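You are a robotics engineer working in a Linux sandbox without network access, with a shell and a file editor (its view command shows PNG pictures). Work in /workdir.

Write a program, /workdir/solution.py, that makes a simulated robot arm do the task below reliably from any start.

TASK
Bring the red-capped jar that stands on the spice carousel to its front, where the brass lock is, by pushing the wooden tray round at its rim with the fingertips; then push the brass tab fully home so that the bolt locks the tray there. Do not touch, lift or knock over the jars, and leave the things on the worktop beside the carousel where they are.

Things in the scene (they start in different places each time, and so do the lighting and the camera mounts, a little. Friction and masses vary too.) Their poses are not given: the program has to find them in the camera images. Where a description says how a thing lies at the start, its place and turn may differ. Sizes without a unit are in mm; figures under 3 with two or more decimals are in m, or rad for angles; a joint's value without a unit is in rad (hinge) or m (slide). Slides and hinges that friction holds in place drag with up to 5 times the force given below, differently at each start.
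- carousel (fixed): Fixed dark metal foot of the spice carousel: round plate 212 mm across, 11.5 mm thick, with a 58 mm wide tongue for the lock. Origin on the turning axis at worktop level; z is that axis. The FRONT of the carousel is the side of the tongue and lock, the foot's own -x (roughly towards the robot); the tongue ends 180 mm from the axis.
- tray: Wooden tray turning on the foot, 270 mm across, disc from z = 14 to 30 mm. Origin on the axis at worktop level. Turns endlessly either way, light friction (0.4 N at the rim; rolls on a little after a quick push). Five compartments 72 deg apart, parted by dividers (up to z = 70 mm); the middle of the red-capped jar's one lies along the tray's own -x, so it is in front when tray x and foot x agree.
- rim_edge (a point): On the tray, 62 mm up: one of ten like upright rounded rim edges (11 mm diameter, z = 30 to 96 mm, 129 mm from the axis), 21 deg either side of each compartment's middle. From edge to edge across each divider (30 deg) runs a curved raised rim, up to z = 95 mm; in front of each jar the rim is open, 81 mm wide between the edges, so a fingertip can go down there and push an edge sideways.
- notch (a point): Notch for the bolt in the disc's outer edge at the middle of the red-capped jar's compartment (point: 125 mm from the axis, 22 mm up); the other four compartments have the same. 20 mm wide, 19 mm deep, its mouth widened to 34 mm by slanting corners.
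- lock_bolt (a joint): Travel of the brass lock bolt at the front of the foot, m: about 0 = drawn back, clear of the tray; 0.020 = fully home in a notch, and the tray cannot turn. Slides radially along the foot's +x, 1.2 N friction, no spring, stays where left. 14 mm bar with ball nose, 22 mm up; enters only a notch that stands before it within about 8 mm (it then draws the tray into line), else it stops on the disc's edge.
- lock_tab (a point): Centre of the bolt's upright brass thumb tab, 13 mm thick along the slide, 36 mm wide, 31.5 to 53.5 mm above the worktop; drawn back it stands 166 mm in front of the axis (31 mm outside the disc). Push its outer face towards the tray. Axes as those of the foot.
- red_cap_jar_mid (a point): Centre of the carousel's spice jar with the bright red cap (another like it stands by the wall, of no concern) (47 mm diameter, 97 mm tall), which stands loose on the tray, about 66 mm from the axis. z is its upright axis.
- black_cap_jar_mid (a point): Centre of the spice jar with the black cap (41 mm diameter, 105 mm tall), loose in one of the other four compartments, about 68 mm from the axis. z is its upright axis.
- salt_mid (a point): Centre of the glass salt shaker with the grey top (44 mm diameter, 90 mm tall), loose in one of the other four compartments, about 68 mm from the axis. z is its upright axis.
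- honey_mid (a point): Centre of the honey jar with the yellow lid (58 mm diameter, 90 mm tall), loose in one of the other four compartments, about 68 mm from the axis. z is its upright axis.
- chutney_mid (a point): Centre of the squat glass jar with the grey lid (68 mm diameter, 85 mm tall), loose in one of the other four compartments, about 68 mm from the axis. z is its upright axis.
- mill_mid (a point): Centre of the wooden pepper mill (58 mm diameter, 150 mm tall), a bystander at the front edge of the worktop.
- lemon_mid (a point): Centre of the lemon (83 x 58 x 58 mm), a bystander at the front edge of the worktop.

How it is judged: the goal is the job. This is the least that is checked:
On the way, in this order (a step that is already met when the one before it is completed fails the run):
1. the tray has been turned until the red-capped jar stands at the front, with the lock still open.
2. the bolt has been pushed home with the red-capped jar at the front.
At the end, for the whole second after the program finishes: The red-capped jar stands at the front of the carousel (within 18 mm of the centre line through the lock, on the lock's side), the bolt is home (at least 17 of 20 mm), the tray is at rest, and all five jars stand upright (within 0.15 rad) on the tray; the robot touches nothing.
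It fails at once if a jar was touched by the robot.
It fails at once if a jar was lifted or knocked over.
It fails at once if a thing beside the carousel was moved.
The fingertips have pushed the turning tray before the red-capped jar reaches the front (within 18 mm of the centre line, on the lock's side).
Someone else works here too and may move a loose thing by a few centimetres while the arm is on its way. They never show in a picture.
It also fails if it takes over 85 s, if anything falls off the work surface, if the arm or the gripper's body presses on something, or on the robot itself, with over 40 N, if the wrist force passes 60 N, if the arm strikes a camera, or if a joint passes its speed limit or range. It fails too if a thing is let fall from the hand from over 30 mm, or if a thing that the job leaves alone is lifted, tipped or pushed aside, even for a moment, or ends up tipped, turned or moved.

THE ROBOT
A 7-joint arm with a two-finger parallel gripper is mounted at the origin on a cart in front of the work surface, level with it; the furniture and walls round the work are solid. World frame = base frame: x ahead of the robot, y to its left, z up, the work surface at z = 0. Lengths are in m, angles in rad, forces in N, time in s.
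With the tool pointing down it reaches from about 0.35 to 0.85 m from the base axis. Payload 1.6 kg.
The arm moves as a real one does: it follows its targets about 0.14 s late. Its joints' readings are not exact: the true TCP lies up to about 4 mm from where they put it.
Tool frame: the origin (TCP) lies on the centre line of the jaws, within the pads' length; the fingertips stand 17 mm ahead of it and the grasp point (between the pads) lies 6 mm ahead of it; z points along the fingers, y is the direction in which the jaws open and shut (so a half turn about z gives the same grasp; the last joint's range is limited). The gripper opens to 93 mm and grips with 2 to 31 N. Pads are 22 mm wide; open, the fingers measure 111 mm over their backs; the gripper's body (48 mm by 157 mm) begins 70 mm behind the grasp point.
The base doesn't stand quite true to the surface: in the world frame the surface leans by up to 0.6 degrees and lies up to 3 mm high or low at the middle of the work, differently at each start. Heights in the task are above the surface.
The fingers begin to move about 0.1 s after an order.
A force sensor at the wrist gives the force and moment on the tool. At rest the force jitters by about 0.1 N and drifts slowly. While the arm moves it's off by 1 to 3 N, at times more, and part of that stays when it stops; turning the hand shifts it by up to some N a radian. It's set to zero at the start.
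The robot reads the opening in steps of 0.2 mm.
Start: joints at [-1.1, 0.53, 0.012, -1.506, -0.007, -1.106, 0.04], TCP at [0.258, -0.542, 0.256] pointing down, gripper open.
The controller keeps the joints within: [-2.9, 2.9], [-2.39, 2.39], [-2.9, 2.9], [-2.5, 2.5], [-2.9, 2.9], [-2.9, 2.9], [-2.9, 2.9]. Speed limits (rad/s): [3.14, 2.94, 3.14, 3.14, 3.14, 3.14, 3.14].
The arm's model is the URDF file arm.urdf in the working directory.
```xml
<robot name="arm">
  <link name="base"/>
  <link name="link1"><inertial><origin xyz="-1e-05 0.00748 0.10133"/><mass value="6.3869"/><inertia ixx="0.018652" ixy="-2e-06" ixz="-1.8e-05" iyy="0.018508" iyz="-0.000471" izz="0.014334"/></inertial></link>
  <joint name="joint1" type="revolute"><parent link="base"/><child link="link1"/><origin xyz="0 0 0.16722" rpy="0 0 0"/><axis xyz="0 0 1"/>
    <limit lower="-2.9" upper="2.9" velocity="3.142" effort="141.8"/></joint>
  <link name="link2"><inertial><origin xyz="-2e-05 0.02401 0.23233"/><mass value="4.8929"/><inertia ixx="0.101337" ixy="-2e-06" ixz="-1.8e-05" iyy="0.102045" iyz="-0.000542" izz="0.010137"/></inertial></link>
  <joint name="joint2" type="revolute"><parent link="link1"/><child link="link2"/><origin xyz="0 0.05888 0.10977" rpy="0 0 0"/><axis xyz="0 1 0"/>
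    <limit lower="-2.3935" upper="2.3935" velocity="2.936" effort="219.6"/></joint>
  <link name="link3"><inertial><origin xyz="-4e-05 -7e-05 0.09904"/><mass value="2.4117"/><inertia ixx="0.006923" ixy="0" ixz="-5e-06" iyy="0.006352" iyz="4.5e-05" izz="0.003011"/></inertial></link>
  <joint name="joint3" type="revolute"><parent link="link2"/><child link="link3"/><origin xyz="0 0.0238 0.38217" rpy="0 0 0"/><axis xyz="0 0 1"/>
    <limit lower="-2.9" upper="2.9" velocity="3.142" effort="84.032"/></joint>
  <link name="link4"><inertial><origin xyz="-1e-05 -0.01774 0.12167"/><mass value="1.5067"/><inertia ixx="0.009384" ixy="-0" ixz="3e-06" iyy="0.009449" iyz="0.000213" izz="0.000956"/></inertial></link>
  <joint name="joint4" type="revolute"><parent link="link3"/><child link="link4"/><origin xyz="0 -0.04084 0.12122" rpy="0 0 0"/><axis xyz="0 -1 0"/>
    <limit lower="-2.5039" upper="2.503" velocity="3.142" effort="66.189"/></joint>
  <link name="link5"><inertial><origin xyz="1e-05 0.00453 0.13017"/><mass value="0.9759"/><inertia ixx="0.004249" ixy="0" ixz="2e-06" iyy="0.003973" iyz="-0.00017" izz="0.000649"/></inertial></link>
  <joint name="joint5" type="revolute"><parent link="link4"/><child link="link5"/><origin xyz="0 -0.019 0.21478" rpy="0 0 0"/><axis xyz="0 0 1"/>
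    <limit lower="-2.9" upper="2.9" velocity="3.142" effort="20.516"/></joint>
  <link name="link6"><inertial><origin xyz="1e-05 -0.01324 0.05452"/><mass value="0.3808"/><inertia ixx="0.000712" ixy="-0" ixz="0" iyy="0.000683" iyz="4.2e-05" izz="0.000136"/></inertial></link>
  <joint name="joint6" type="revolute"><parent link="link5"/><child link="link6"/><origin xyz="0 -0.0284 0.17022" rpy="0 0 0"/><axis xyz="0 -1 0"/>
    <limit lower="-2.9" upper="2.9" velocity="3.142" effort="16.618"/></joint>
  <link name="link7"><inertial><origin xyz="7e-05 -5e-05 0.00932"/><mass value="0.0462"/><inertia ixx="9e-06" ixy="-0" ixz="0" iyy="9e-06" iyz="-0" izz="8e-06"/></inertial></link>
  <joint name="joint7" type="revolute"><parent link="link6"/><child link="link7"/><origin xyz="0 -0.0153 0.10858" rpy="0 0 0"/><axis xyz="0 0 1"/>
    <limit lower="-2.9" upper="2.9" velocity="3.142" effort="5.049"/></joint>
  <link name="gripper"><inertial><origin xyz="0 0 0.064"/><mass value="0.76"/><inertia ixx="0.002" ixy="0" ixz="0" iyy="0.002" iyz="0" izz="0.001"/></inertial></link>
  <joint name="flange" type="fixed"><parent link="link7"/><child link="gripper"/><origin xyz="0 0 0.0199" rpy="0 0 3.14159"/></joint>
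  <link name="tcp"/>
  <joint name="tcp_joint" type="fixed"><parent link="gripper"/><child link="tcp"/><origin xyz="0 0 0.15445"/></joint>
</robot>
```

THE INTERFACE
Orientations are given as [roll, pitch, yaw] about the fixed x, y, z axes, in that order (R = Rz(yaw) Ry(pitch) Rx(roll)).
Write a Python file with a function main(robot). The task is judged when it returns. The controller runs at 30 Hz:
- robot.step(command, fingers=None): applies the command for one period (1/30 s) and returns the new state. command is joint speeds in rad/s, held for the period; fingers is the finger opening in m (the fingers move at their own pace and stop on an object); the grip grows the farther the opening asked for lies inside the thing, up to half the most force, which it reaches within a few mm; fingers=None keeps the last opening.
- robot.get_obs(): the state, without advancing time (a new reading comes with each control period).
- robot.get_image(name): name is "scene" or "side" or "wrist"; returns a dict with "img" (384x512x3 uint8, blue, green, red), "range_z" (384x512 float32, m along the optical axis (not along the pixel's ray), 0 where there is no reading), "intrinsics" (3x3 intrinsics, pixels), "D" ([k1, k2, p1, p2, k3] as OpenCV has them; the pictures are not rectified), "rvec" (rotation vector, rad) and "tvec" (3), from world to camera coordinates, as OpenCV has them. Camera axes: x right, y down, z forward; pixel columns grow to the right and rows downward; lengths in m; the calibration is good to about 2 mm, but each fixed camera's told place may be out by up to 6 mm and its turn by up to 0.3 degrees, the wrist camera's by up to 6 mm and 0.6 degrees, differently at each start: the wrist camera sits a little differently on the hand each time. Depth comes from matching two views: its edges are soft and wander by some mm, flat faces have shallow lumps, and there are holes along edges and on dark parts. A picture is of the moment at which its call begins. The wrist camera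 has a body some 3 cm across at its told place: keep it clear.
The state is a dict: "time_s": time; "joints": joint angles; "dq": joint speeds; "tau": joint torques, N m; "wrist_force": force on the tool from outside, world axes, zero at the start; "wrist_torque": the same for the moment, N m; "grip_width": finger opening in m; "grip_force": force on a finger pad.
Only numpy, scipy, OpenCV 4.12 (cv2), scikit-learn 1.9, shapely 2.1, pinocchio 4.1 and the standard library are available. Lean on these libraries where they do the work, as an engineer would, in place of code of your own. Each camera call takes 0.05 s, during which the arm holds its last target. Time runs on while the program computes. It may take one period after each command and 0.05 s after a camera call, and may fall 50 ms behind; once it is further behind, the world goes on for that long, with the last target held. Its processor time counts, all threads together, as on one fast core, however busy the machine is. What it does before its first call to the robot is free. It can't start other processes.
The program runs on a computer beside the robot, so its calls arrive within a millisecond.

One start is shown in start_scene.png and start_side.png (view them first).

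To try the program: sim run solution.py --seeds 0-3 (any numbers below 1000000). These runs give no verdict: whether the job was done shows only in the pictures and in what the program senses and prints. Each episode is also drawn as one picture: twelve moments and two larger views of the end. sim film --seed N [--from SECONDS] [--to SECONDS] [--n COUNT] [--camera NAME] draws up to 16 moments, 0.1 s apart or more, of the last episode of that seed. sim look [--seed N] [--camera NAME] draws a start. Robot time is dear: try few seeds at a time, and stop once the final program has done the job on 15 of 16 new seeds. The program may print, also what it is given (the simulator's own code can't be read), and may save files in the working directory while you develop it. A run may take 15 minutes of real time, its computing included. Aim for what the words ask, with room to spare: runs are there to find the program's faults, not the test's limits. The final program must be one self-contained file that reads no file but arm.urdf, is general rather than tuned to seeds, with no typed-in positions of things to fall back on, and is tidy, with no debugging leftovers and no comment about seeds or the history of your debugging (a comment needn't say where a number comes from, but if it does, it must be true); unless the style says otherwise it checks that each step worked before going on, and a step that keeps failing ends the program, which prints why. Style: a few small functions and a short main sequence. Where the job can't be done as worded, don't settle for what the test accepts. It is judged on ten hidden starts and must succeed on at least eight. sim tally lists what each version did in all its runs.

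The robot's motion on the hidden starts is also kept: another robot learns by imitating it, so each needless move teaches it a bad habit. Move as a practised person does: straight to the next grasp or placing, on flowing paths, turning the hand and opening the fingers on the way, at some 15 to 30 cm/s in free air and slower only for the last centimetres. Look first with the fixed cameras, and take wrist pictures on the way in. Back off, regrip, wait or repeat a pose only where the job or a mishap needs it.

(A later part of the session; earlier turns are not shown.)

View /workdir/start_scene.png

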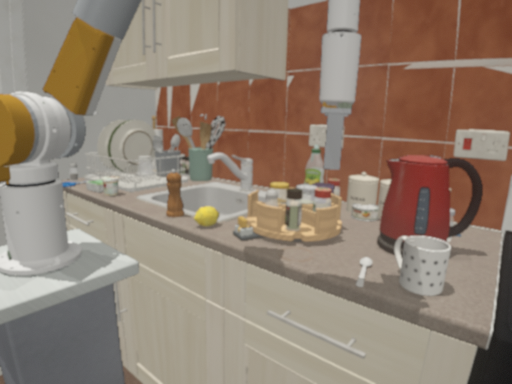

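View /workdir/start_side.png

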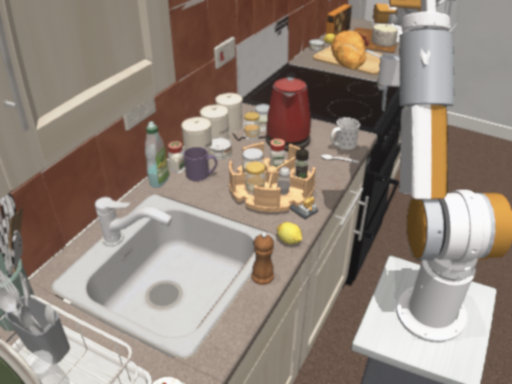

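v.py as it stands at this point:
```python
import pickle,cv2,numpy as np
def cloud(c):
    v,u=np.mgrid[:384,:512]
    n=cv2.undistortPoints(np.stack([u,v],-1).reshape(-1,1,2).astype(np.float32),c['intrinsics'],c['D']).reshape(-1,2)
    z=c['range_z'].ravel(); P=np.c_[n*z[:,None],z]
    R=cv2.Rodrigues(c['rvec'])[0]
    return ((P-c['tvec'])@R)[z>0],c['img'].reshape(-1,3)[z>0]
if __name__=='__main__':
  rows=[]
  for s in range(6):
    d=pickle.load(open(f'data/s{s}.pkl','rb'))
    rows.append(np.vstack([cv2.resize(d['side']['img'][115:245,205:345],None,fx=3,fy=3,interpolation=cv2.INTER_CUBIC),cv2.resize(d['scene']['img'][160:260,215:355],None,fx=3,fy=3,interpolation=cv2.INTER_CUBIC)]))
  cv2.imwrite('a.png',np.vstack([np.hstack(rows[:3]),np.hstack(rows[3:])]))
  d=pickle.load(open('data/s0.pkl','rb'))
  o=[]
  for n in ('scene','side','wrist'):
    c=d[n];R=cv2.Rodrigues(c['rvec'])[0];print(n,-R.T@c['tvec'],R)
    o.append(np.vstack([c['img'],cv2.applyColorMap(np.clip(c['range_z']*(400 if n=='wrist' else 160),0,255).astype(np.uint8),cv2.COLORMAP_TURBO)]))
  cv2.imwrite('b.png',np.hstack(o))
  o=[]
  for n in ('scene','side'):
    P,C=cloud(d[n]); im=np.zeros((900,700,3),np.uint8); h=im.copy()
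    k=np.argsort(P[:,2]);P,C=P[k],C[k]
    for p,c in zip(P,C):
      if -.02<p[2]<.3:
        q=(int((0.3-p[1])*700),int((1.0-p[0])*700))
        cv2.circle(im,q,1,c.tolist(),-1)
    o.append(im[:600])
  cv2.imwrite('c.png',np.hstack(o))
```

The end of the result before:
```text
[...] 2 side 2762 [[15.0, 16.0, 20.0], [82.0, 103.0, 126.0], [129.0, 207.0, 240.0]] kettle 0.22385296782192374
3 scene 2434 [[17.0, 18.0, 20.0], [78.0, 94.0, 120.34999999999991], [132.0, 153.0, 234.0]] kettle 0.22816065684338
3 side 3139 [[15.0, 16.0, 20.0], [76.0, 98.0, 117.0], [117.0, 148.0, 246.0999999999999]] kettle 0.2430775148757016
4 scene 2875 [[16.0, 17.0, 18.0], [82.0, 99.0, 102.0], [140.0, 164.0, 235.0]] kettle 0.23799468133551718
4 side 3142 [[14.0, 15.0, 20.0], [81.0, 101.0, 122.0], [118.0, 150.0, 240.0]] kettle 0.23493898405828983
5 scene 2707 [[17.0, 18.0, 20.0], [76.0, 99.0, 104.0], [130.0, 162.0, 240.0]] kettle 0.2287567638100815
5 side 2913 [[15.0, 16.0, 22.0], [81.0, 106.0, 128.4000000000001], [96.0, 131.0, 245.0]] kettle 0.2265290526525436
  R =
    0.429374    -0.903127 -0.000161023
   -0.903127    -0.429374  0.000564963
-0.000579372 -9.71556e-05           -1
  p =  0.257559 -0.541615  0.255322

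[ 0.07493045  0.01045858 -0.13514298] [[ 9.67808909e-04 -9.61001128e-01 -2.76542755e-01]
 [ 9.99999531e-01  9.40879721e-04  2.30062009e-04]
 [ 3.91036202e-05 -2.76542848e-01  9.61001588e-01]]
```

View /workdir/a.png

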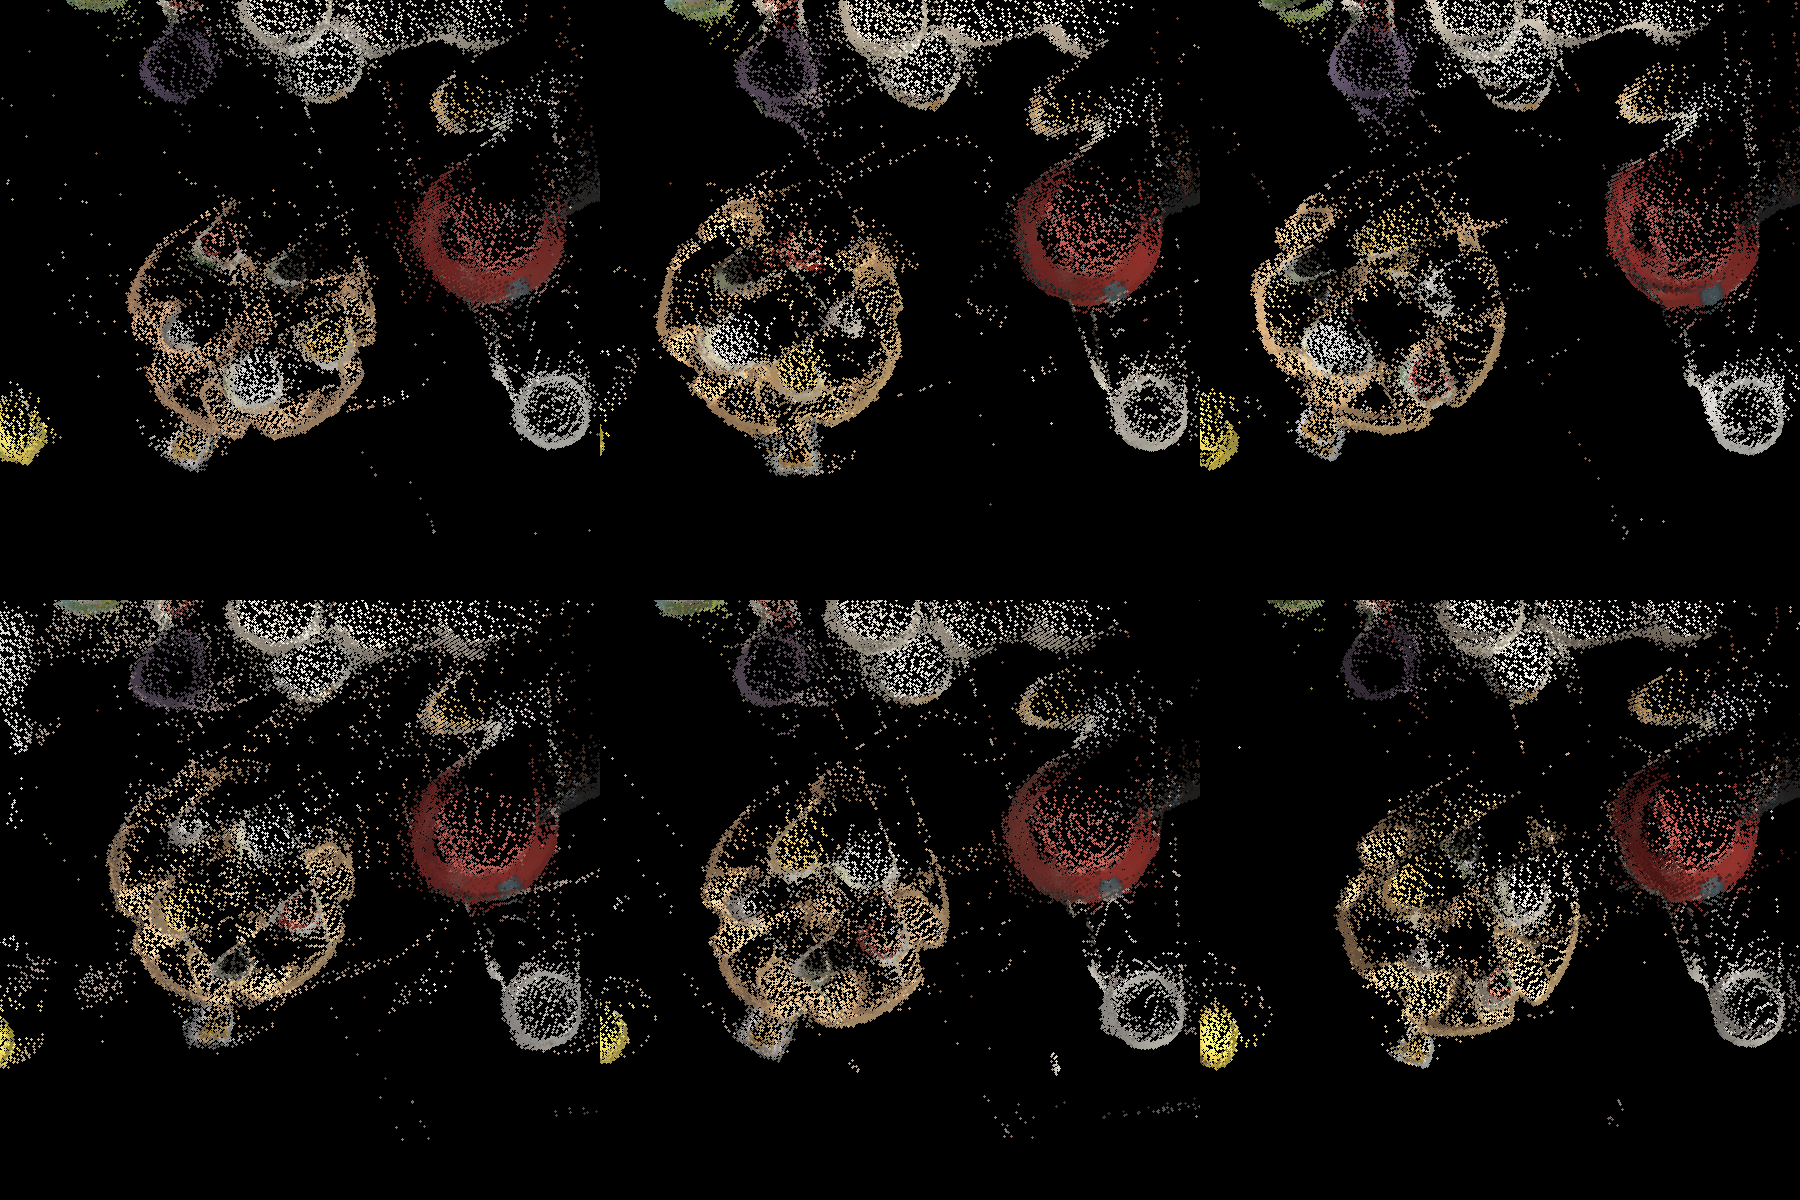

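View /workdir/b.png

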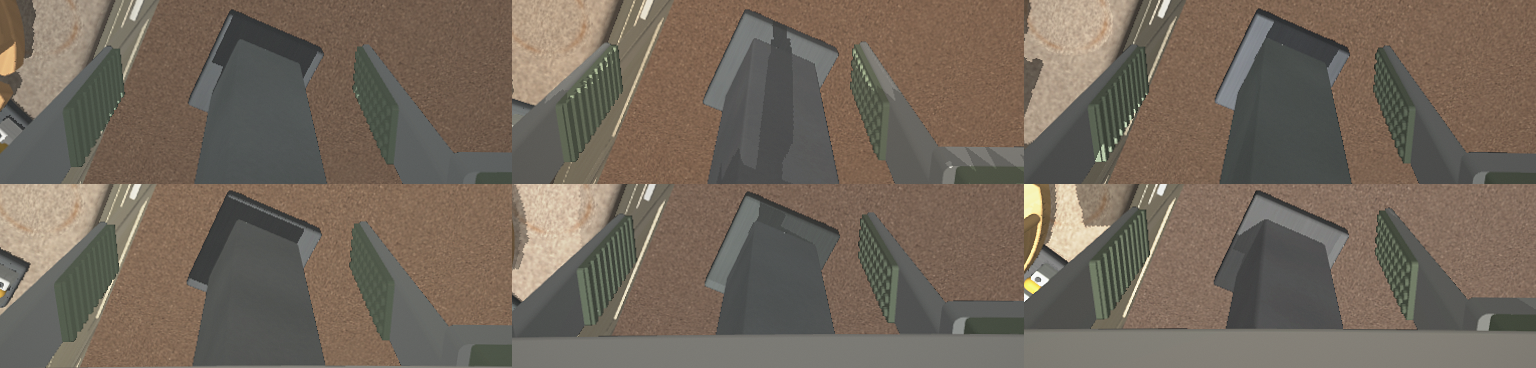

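```bash
cd /workdir; cat > ex.py <<'E'
import pickle, numpy as np, cv2, pinocchio as pin, hashlib, time
DT=1/30
M=pin.buildModelFromUrdf('arm.urdf');D=M.createData();F=M.getFrameId('tcp')
def fk(q):
    pin.framesForwardKinematics(M,D,q);return D.oMf[F].copy()
def Rd(y):
    c,s=np.cos(y),np.sin(y);return np.array([[c,s,0],[s,-c,0],[0,0,-1.]])
def ik(q,p,y):
    q=q.copy()
    for _ in range(4):
        T=fk(q);e=np.r_[p-T.translation,pin.log3(Rd(y)@T.rotation.T)]
        J=pin.computeFrameJacobian(M,D,q,F,pin.LOCAL_WORLD_ALIGNED)
        k=[0,1,3,4,5,6];q[k]+=np.linalg.solve(J[:,k],e)
    return q
def main(robot):
    d={n:robot.get_image(n) for n in ("scene","side","wrist")};o=robot.get_obs();d['obs']=o
    d['pics']=[];d['log']=[]
    q=o['joints'].copy();T=fk(q);cur=np.r_[T.translation,np.arctan2(T.rotation[1,0],T.rotation[0,0])]
    def snap():
        o=robot.get_obs();w=robot.get_image('wrist');w['obs']=o;d['pics'].append(w)
    def go(t,n,shots=()):
        nonlocal q,cur
        t=np.array(t)
        for i in range(1,n+1):
            u=i/n;s=u**3*(10-15*u+6*u*u);x=cur+(t-cur)*s
            qn=ik(q,x[:3],x[3]);o=robot.step((qn-q)/DT,0.0);q=qn;d['log'].append((q,o))
            if i in shots:snap()
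        cur=t
    go([.40,-.35,.25,-np.pi],60,(15,30,40,50));go(cur,12,(12,));
    go([.41,-.33,.17,-np.pi-.2],35,(18,));go(cur,12,(12,))
    d['scene2']=robot.get_image('scene');d['side2']=robot.get_image('side')
    print(q,robot.get_obs())
    pickle.dump(d,open(f'data/e{time.time():.0f}_{hashlib.md5(d["side"]["img"].tobytes()).hexdigest()[:6]}.pkl','wb'))
E
sim run ex.py --seeds 0-1; ls data pics
```

```text
seed 0: ran (5.87 s)
  peaks (forces smoothed over 0.04 s; joint_speed as a share of its limit): {'wrist_N': 0.8, 'joint_speed': 0.71}
  printed:
    [-0.64650435  0.50687265  0.01187049 -1.81888459 -0.00791181 -0.81588093
      2.71089049] {'time_s': 4.5667, 'joints': array([-0.64661618,  0.50586246,  0.01177048, -1.81878265, -0.0079976 ,
           -0.81584132,  2.71095048]), 'dq': array([ 4.21960357e-04,  4.49895715e-04, -2.53013911e-05, -9.47194145e-04,
           -3.15896679e-04, -2.70574593e-04,  1.05396225e-04]), 'tau': array([  1.92363061, -26.47081345,  -2.17197333,   6.04961921,
            -0.61681599,   0.23698287,   0.04478205]), 'wrist_force': array([ 0.81048005, -2.53149888, -0.03074341]), 'wrist_torque': array([-0.08056573, -0.02741295,  0.02121289]), 'grip_force': 0.0, 'grip_width': 0.000468}
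seed 1: ran (5.87 s)
  peaks (forces smoothed over 0.04 s; joint_speed as a share of its limit): {'wrist_N': 0.79, 'joint_speed': 0.71}
  printed:
    [-0.64649984  0.50687379  0.01186416 -1.81888307 -0.0079076  -0.81588127
      2.71088657] {'time_s': 4.5667, 'joints': array([-0.64660544,  0.50665634,  0.01182417, -1.81823483, -0.00799526,
           -0.81584468,  2.7109449 ]), 'dq': array([-5.38915302e-04, -1.17768678e-05, -1.02534487e-03, -1.67477281e-03,
           -2.73020077e-04, -4.50643553e-04,  4.73455068e-04]), 'tau': array([  2.16858032, -26.53970067,  -2.06839923,   6.07587141,
            -0.60559733,   0.19671047,   0.06917909]), 'wrist_force': array([-1.63242882,  1.02050536, -0.06428467]), 'wrist_torque': array([0.00635022, 0.00756379, 0.00031927]), 'grip_force': 0.0, 'grip_width': 0.000468}
seed 0 drawn, picture: /workdir/pics/film_8_0.png
seed 1 drawn, picture: /workdir/pics/film_8_1.png
2 run
data:
e1799224586_325291.pkl
e1799224587_821563.pkl
s0.pkl
s1.pkl
s2.pkl
s3.pkl
s4.pkl
s5.pkl

pics:
film_8_0.png
film_8_1.png
```

```bash
cd /workdir; mv data/e*821563.pkl data/e0.pkl; mv data/e*325291.pkl data/e1.pkl; cat > c2.py <<'E'
import pickle,cv2,numpy as np
from v import cloud
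d=pickle.load(open('data/e0.pkl','rb'));e=pickle.load(open('data/e1.pkl','rb'))
def dep(c):return cv2.applyColorMap(np.clip(c['range_z']*550,0,255).astype(np.uint8),cv2.COLORMAP_TURBO)
ks=(2,4,6)
cv2.imwrite('a.png',np.vstack([np.hstack([d['pics'][k]['img'] for k in ks]),np.hstack([dep(d['pics'][k]) for k in ks]),np.hstack([e['pics'][k]['img'] for k in ks])]))
o=[]
for x in (d,e):
  for k in ks:
    P,C=cloud(x['pics'][k]);im=np.zeros((600,600,3),np.uint8)
    i=np.argsort(P[:,2]);P,C=P[i],C[i];m=(P[:,2]<.15);P,C=P[m],C[m]
    u=((-.13-P[:,1])*1500).astype(int);v=((.75-P[:,0])*1500).astype(int);m=(u>=0)&(u<600)&(v>=0)&(v<600)
    im[v[m],u[m]]=C[m];o.append(im)
cv2.imwrite('b.png',np.vstack([np.hstack(o[:3]),np.hstack(o[3:])]))
cv2.imwrite('c.png',np.hstack([cv2.resize(d['scene2']['img'][40:260,180:400],None,fx=3,fy=3,interpolation=cv2.INTER_CUBIC),cv2.resize(d['side2']['img'][20:240,200:420],None,fx=3,fy=3,interpolation=cv2.INTER_CUBIC)]))
E
python c2.py
```

View /workdir/a.png

View /workdir/b.png

View /workdir/c.png

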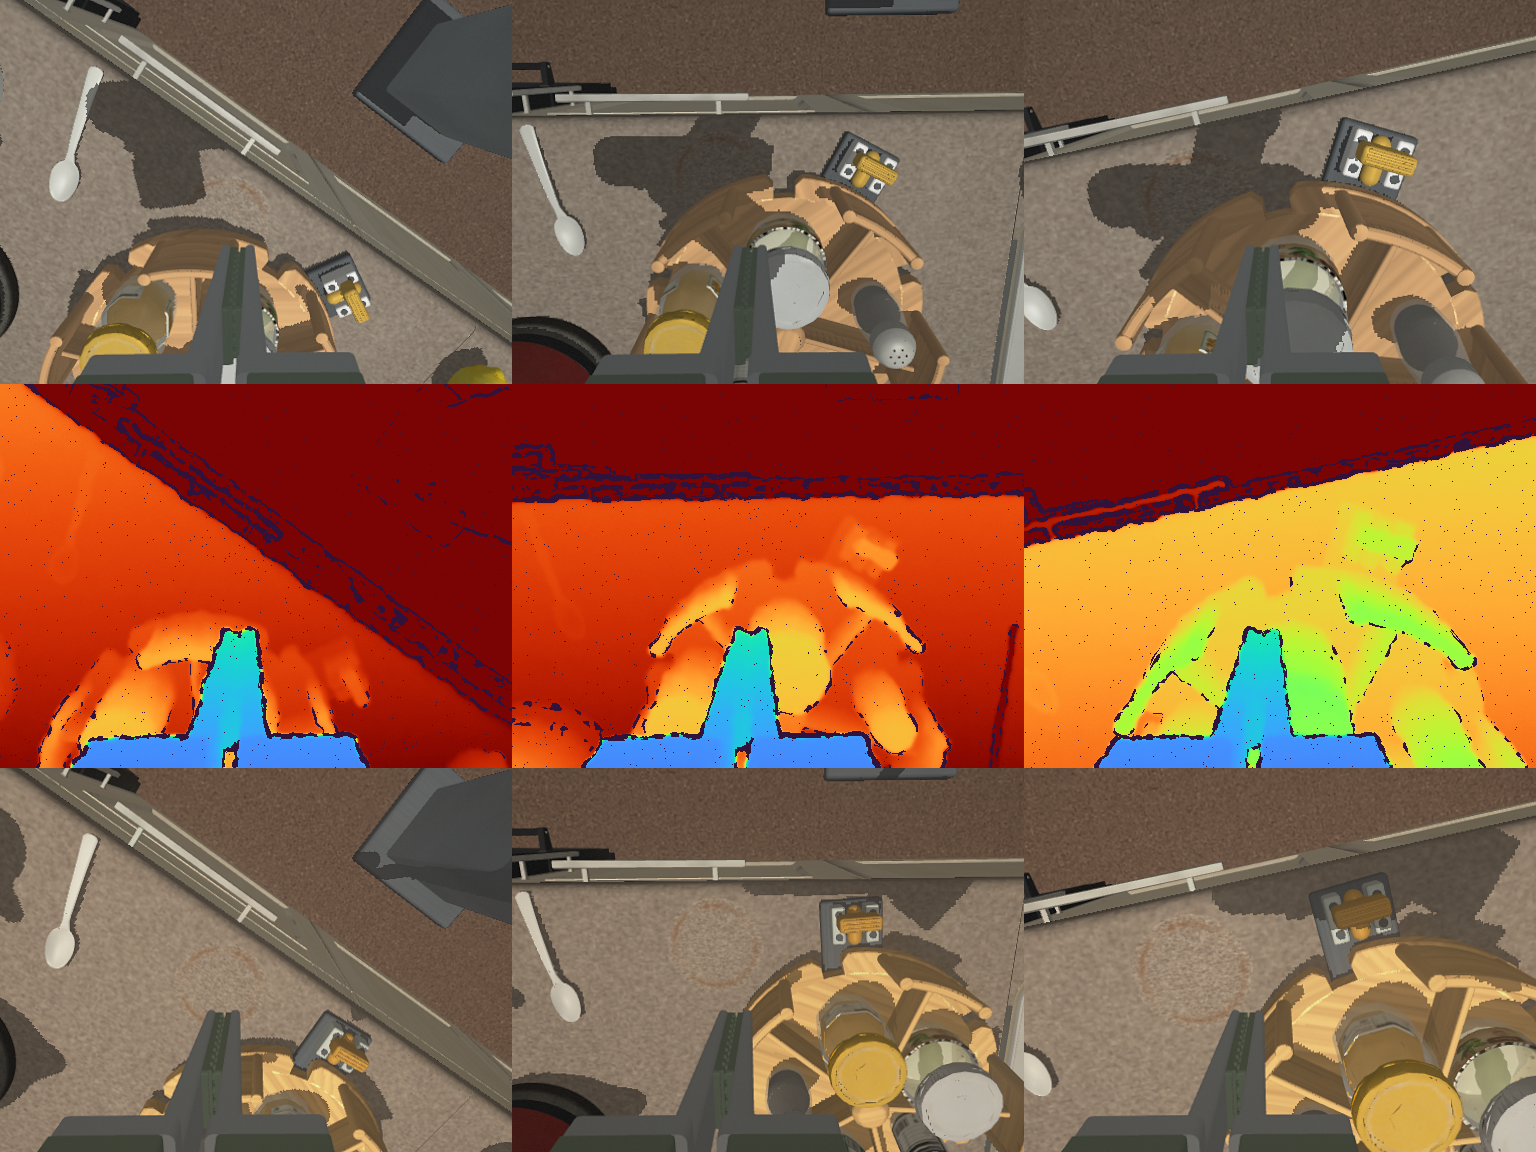

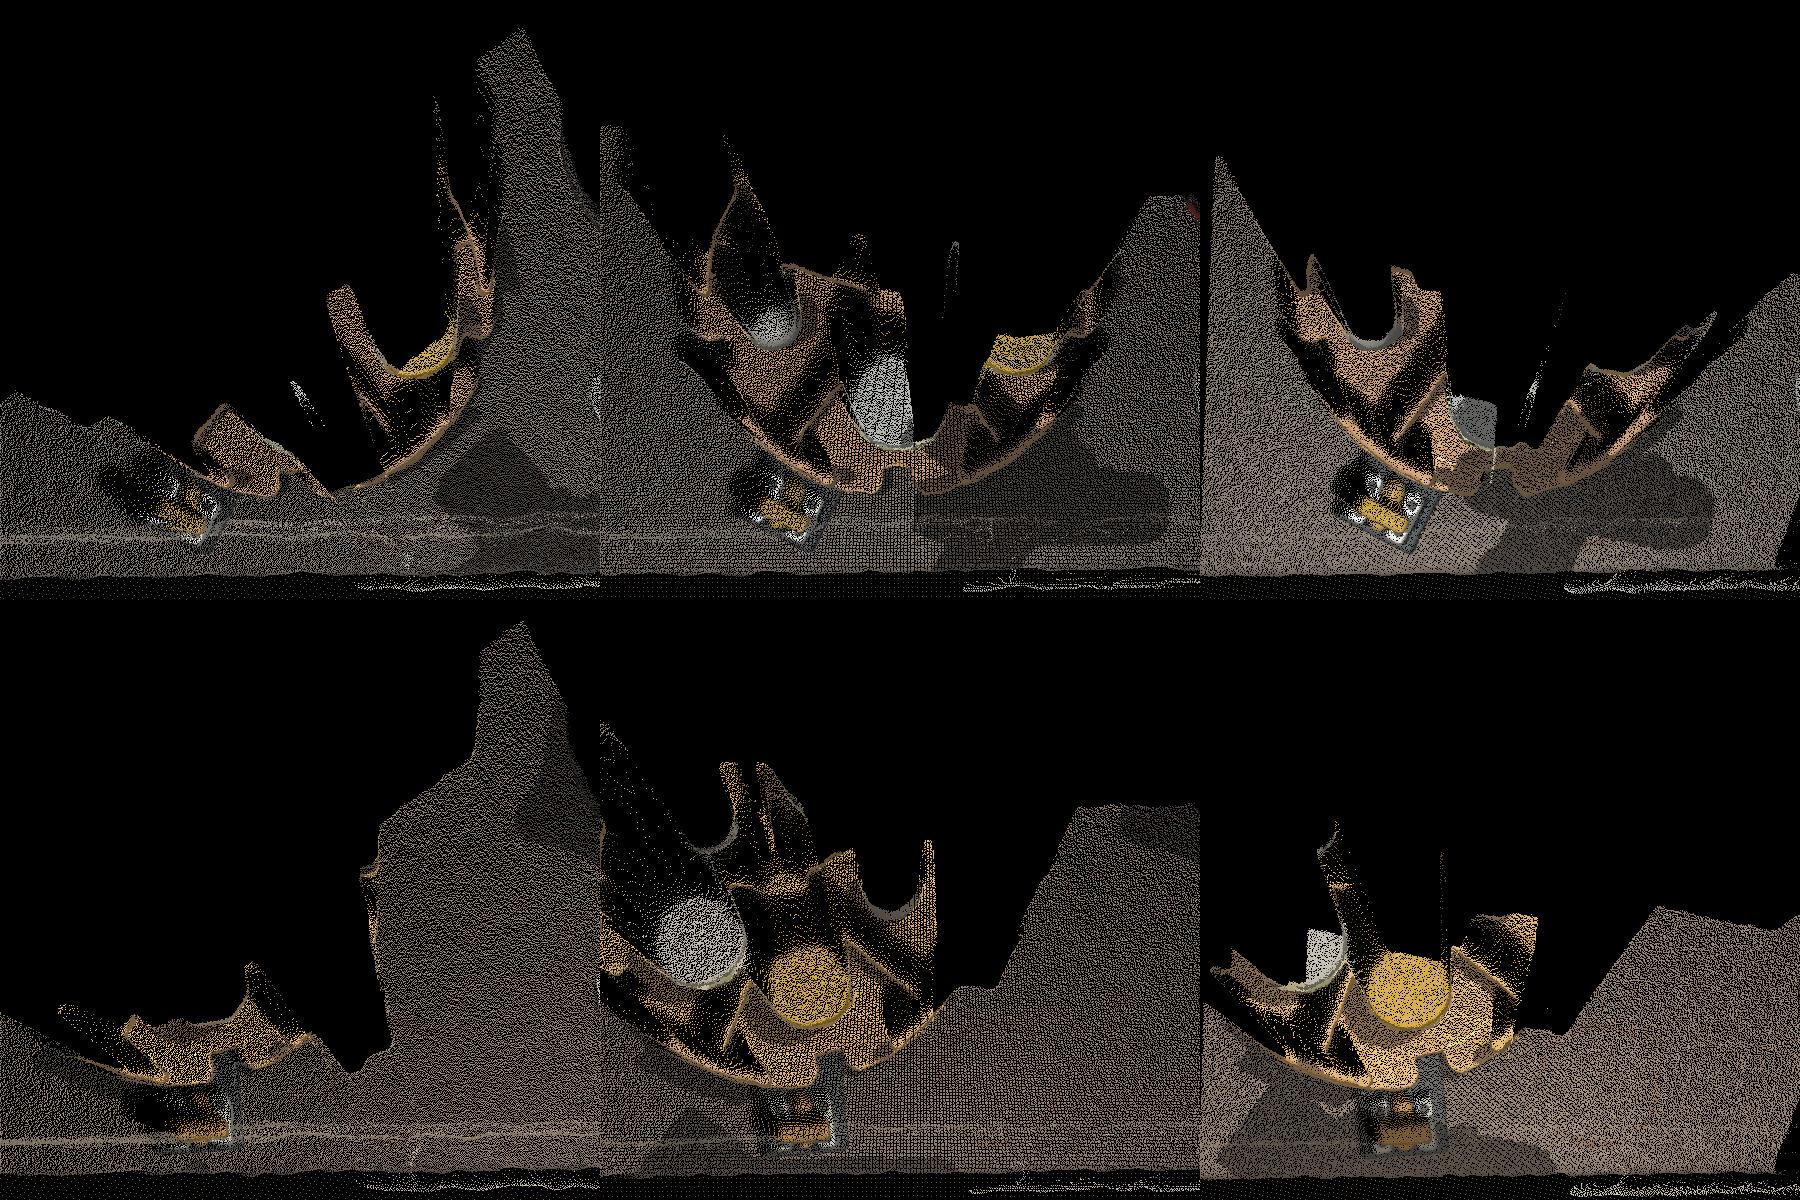

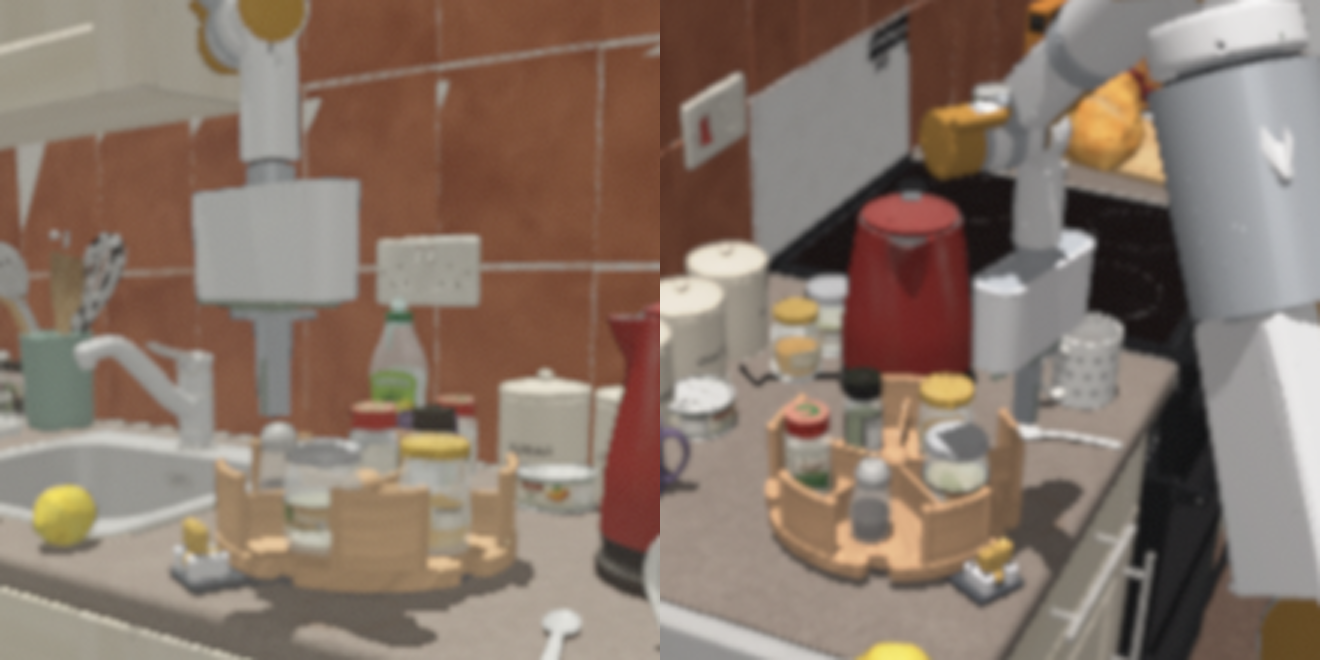

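```bash
cd /workdir; cat > c3.py <<'E'
import pickle,cv2,numpy as np
from v import cloud
from ex import fk
np.set_printoptions(precision=1,suppress=True,linewidth=200)
def tool(c,q):
    P,C=cloud(c);T=fk(q);R=cv2.Rodrigues(c['rvec'])[0]
    print('cam in tool',1e3*T.rotation.T@(-R.T@c['tvec']-T.translation))
    P=(P-T.translation)@T.rotation;m=P[:,2]<.04;return P[m]*1e3,C[m]
def draw(P,C):
    o=[]
    for a,b in((1,2),(0,2)):
        w=800 if a==1 else 400
        im=np.full((600,w,3),255,np.uint8)
        for g in range(-100,100,10):
            im[:,np.clip(w//2+g*5,0,w-1)]=220 if g else 120;im[np.clip(450+g*5,0,599)]=220 if g else 120
        u=(P[:,a]*5+w//2).astype(int);v=(P[:,b]*5+450).astype(int);m=(u>=0)&(u<w)&(v>=0)&(v<600);im[v[m],u[m]]=C[m];o.append(im)
    return np.hstack(o)
d=pickle.load(open('data/e0.pkl','rb'));e=pickle.load(open('data/e1.pkl','rb'))
for c in d['pics']:
    P,C=tool(c,c['obs']['joints']); print([round(np.median(P[(abs(P[:,2]-z)<2)&(abs(P[:,1])<7),0]),1) for z in range(-50,15,8) if ((abs(P[:,2]-z)<2)&(abs(P[:,1])<7)).any()])
cv2.imwrite('a.png',np.vstack([draw(*tool(x['pics'][4],x['pics'][4]['obs']['joints'])) for x in(d,e)]+[draw(*tool(d['wrist'],d['obs']['joints']))]))
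cv2.imwrite('b.png',np.hstack([cv2.resize(x['pics'][k]['img'][225:384,170:310],None,fx=4,fy=4,interpolation=cv2.INTER_CUBIC) for x,k in((d,4),(e,4),(e,2))]))
print([o['grip_width'] for q,o in d['log'][:40:3]])
print(np.array([o['wrist_force'] for q,o in d['log'][::5]]))
E
python c3.py
```

View /workdir/a.png

View /workdir/b.png

```text
cam in tool [  74.9   10.5 -135.1]
[np.float64(7.3), np.float64(6.8), np.float64(5.6), np.float64(6.3), np.float64(6.5), np.float64(6.6), np.float64(6.8), np.float64(6.7), np.float64(4.1)]
cam in tool [  74.9   10.5 -135.1]
[np.float64(7.3), np.float64(6.9), np.float64(5.4), np.float64(6.6), np.float64(7.0), np.float64(7.2), np.float64(6.8), np.float64(6.7), np.float64(4.8)]
cam in tool [  74.9   10.5 -135.1]
[np.float64(7.4), np.float64(7.0), np.float64(5.4), np.float64(6.8), np.float64(6.9), np.float64(7.4), np.float64(7.0), np.float64(6.7), np.float64(4.9)]
cam in tool [  74.9   10.5 -135.1]
[np.float64(7.4), np.float64(6.9), np.float64(5.5), np.float64(6.8), np.float64(6.9), np.float64(7.1), np.float64(6.8), np.float64(7.0), np.float64(5.0)]
cam in tool [  74.9   10.5 -135.1]
[np.float64(7.4), np.float64(7.1), np.float64(5.7), np.float64(6.8), np.float64(6.9), np.float64(7.0), np.float64(7.1), np.float64(6.8), np.float64(4.8)]
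cam in tool [  74.9   10.5 -135.1]
[np.float64(7.2), np.float64(7.1), np.float64(5.6), np.float64(6.5), np.float64(6.9), np.float64(7.1), np.float64(7.0), np.float64(6.6), np.float64(4.3)]
cam in tool [  74.9   10.5 -135.1]
[np.float64(7.1), np.float64(7.0), np.float64(5.7), np.float64(6.7), np.float64(7.0), np.float64(6.9), np.float64(6.9), np.float64(6.6), np.float64(4.5)]
cam in tool [  74.9   10.5 -135.1]
cam in tool [  74.9   10.5 -135.1]
cam in tool [  74.9   10.5 -135.1]
[0.093288, 0.08985599999999999, 0.06552, 0.036192, 0.008112, 0.000468, 0.000468, 0.000468, 0.000468, 0.000468, 0.000468, 0.000468, 0.000468, 0.000468]
[[ 0.1  0.1  0. ]
 [-0.   0.4  0.2]
 [ 0.  -0.1 -0.4]
 [-0.2 -0.2 -0.2]
 [-0.4 -1.1 -0.2]
 [ 0.3  0.9  0. ]
 [ 0.8  0.1  0.1]
 [ 0.8 -2.5 -0.1]
 [ 2.4 -1.4  0.1]
 [ 1.1 -1.9 -0.1]
 [ 2.1 -1.8 -0.1]
 [ 0.4 -2.6  0. ]
 [ 0.8 -2.4 -0.4]
 [ 0.9 -2.5 -0.3]
 [ 0.9 -2.1 -0.1]
 [ 1.  -2.4 -0.2]
 [ 1.2 -2.   0.4]
 [ 1.1 -2.4  0.7]
 [ 1.1 -1.8 -0.7]
 [ 0.4 -2.6 -0.1]
 [ 1.6 -2.3 -0.3]
 [ 0.5 -2.4  0. ]
 [ 0.6 -2.3  0.1]
 [ 0.8 -2.3 -0. ]]
```

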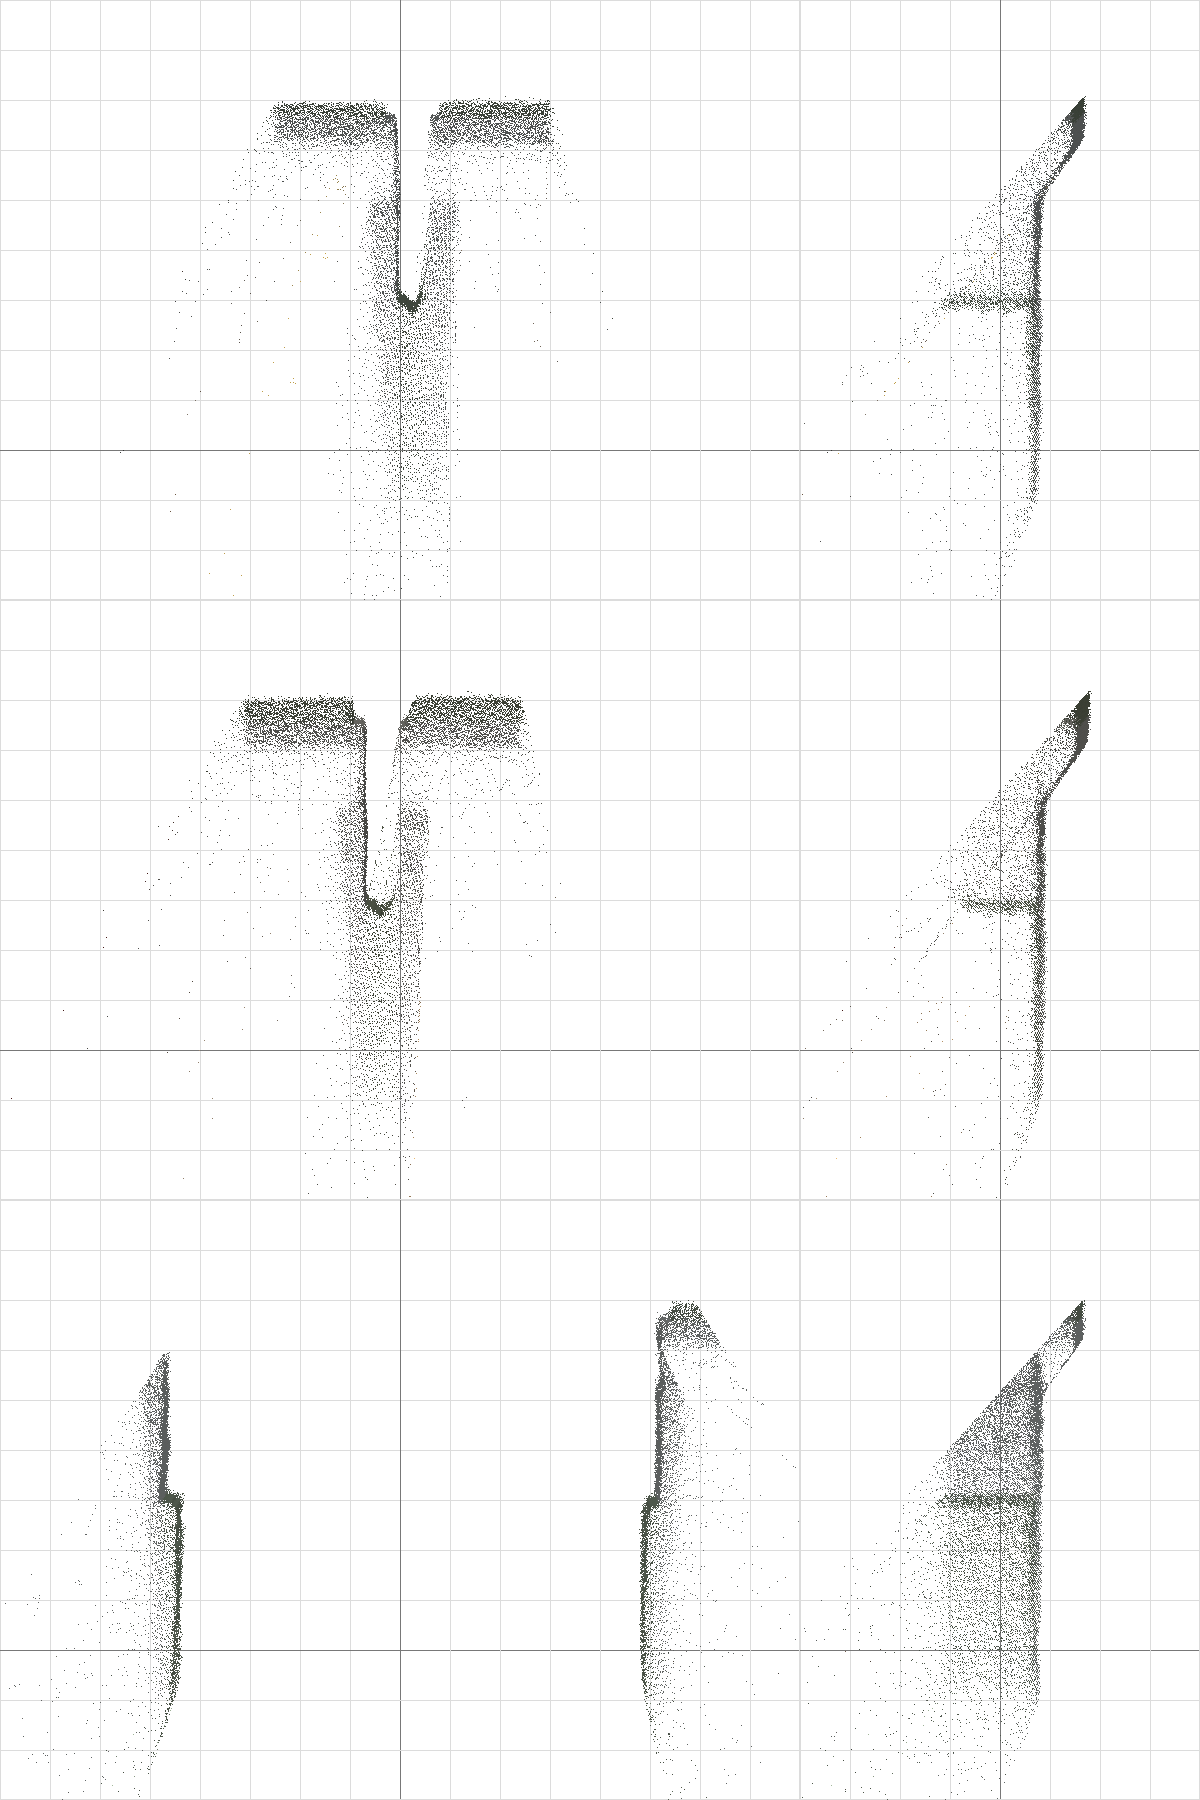

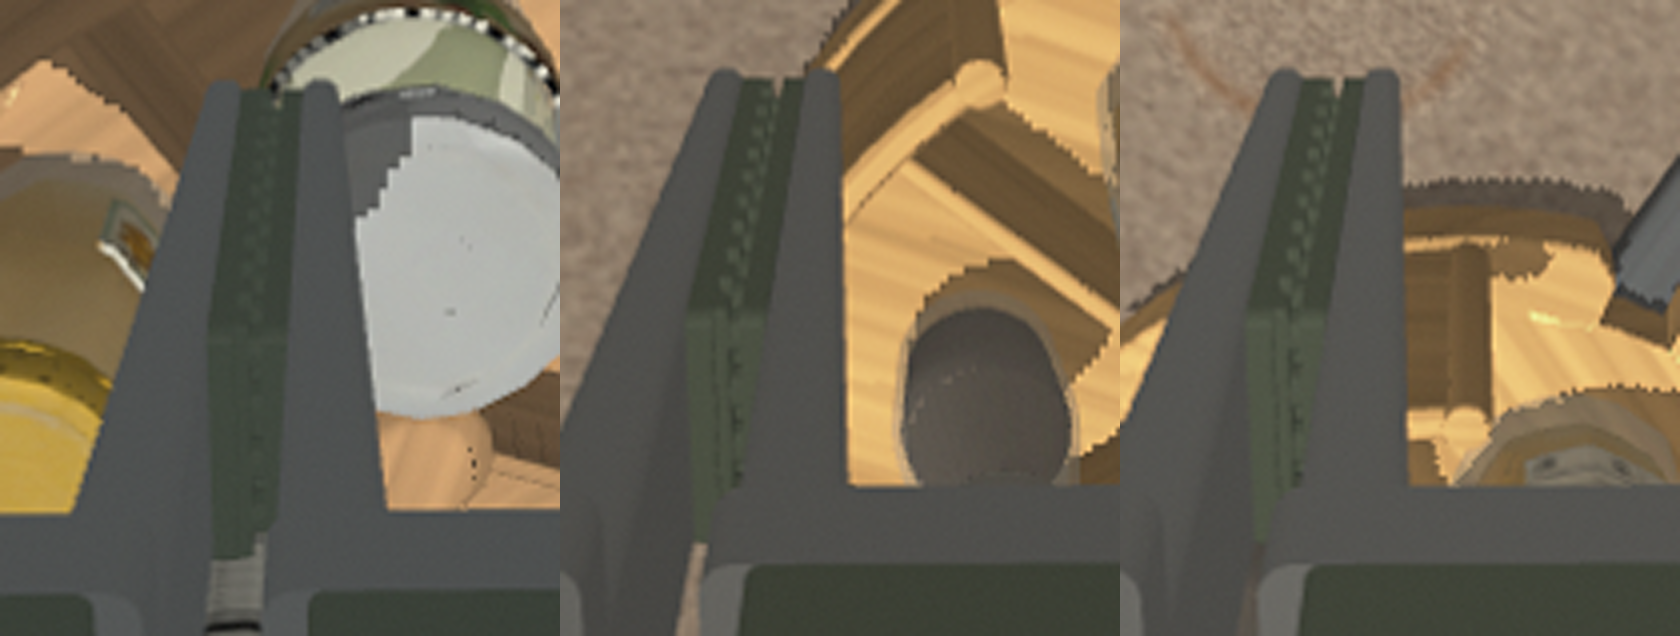

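```bash
cd /workdir; cat > c4.py <<'E'
import pickle,cv2,numpy as np
from v import cloud
from ex import fk
np.set_printoptions(precision=1,suppress=True,linewidth=200)
def tool(c,q):
    P,C=cloud(c);T=fk(q);P=(P-T.translation)@T.rotation;m=P[:,2]<.03;return P[m]*1e3
def mode(v,w=.8):
    g=np.arange(v.min(),v.max(),.1);return g[np.argmax(np.exp(-.5*((v[None]-g[:,None])/w)**2).sum(1))]
for s in range(6):
    d=pickle.load(open(f'data/s{s}.pkl','rb'));P=tool(d['wrist'],d['obs']['joints'])
    x,y,z=P.T
    b=(z>-18)&(z<0)&(abs(x)<18)
    yl,yr=mode(y[b&(y<0)]),mode(y[b&(y>0)]);yc=(yl+yr)/2
    a=abs(y-yc);f=(z>-45)&(z<0)&(a>46.6+3)&(x>0)&(a<58)
    xf=mode(x[f]);st=(z>-40)&(z<-18)&(a<46.6+1.5)&(x<xf-3)&(x>xf-18)&(a>46.6-1)
    st=(z>-40)&(z<-18)&(a<46.6+2.5)&(x<xf-3)&(x>xf-18)&(a>46.6+.5)
    print(s,'yl yr',round(yl,1),round(yr,1),'w',round(yr-yl,1),'yc',round(yc,1),'xf',round(xf,1),round(mode(x[f&(y<0)]),1),round(mode(x[f&(y>0)]),1),'step',round(mode(z[st]),1),st.sum())
for s in range(2):
    d=pickle.load(open(f'data/e{s}.pkl','rb'))
    for c in d['pics'][::2]:
        x,y,z=tool(c,c['obs']['joints']).T
        b=(z>-24)&(z<0)&(abs(y)<20)&(x>0);xf=mode(x[b]);b&=abs(x-xf)<1.5;yc=np.mean(np.percentile(y[b],[10,90]))
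        st=(abs(y-yc)<2)&(x<xf-3)&(x>xf-15)&(z>-40)&(z<-18)
        print(s,round(xf,1),round(yc,1),round(mode(z[st]),1))
d=pickle.load(open('data/s0.pkl','rb'))
im=np.zeros((700,1400,3),np.uint8)
for n in('scene','side'):
    P,C=cloud(d[n]);m=(P[:,2]>.14)&(P[:,2]<.8)
    for p in P[m]:
        cv2.circle(im,(int((.4-p[1])*550),int((1.1-p[0])*550)),1,cv2.applyColorMap(np.uint8([[p[2]*320]]),cv2.COLORMAP_TURBO)[0,0].tolist(),-1)
    m=(P[:,0]>.4)&(P[:,0]<.9)
    for p,c in zip(P[m],C[m]):
        if abs(p[1]+.2)<.6: cv2.circle(im,(700+int((.4-p[1])*550),int((1.1-p[2])*550)),1,c.tolist(),-1)
    k=m&(P[:,2]>.45)&(P[:,1]>-.3)&(P[:,1]<.5)&(P[:,2]<.8);print(n,np.percentile(P[k]*1e3,[1,5],axis=0))
cv2.imwrite('a.png',im)
E
python c4.py
```

View /workdir/a.png

```text
0 yl yr -44.6 48.8 w 93.4 yc 2.1 xf 7.3 6.9 7.6 step -30.0 1109
1 yl yr -50.6 43.0 w 93.6 yc -3.8 xf 8.1 7.9 8.3 step -29.2 1133
2 yl yr -45.7 47.6 w 93.3 yc 0.9 xf 6.4 6.4 6.3 step -27.4 1207
3 yl yr -46.3 47.1 w 93.4 yc 0.4 xf 11.0 10.9 11.1 step -30.7 1072
4 yl yr -46.6 47.2 w 93.8 yc 0.3 xf 11.5 11.1 11.9 step -23.4 992
5 yl yr -44.8 48.3 w 93.1 yc 1.8 xf 15.0 15.1 14.9 step -26.1 1595
0 7.2 2.5 -29.0
0 7.2 2.5 -29.6
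0 7.1 2.5 -29.4
0 7.0 2.5 -29.4
1 7.9 -3.5 -27.6
1 7.9 -3.7 -28.5
1 7.9 -3.5 -28.4
1 7.9 -3.5 -28.5
scene [[643.   14.5 485.9]
 [659.3  17.  491.9]]
side [[656.7  38.7 469.6]
 [659.9  72.4 484.1]]
```

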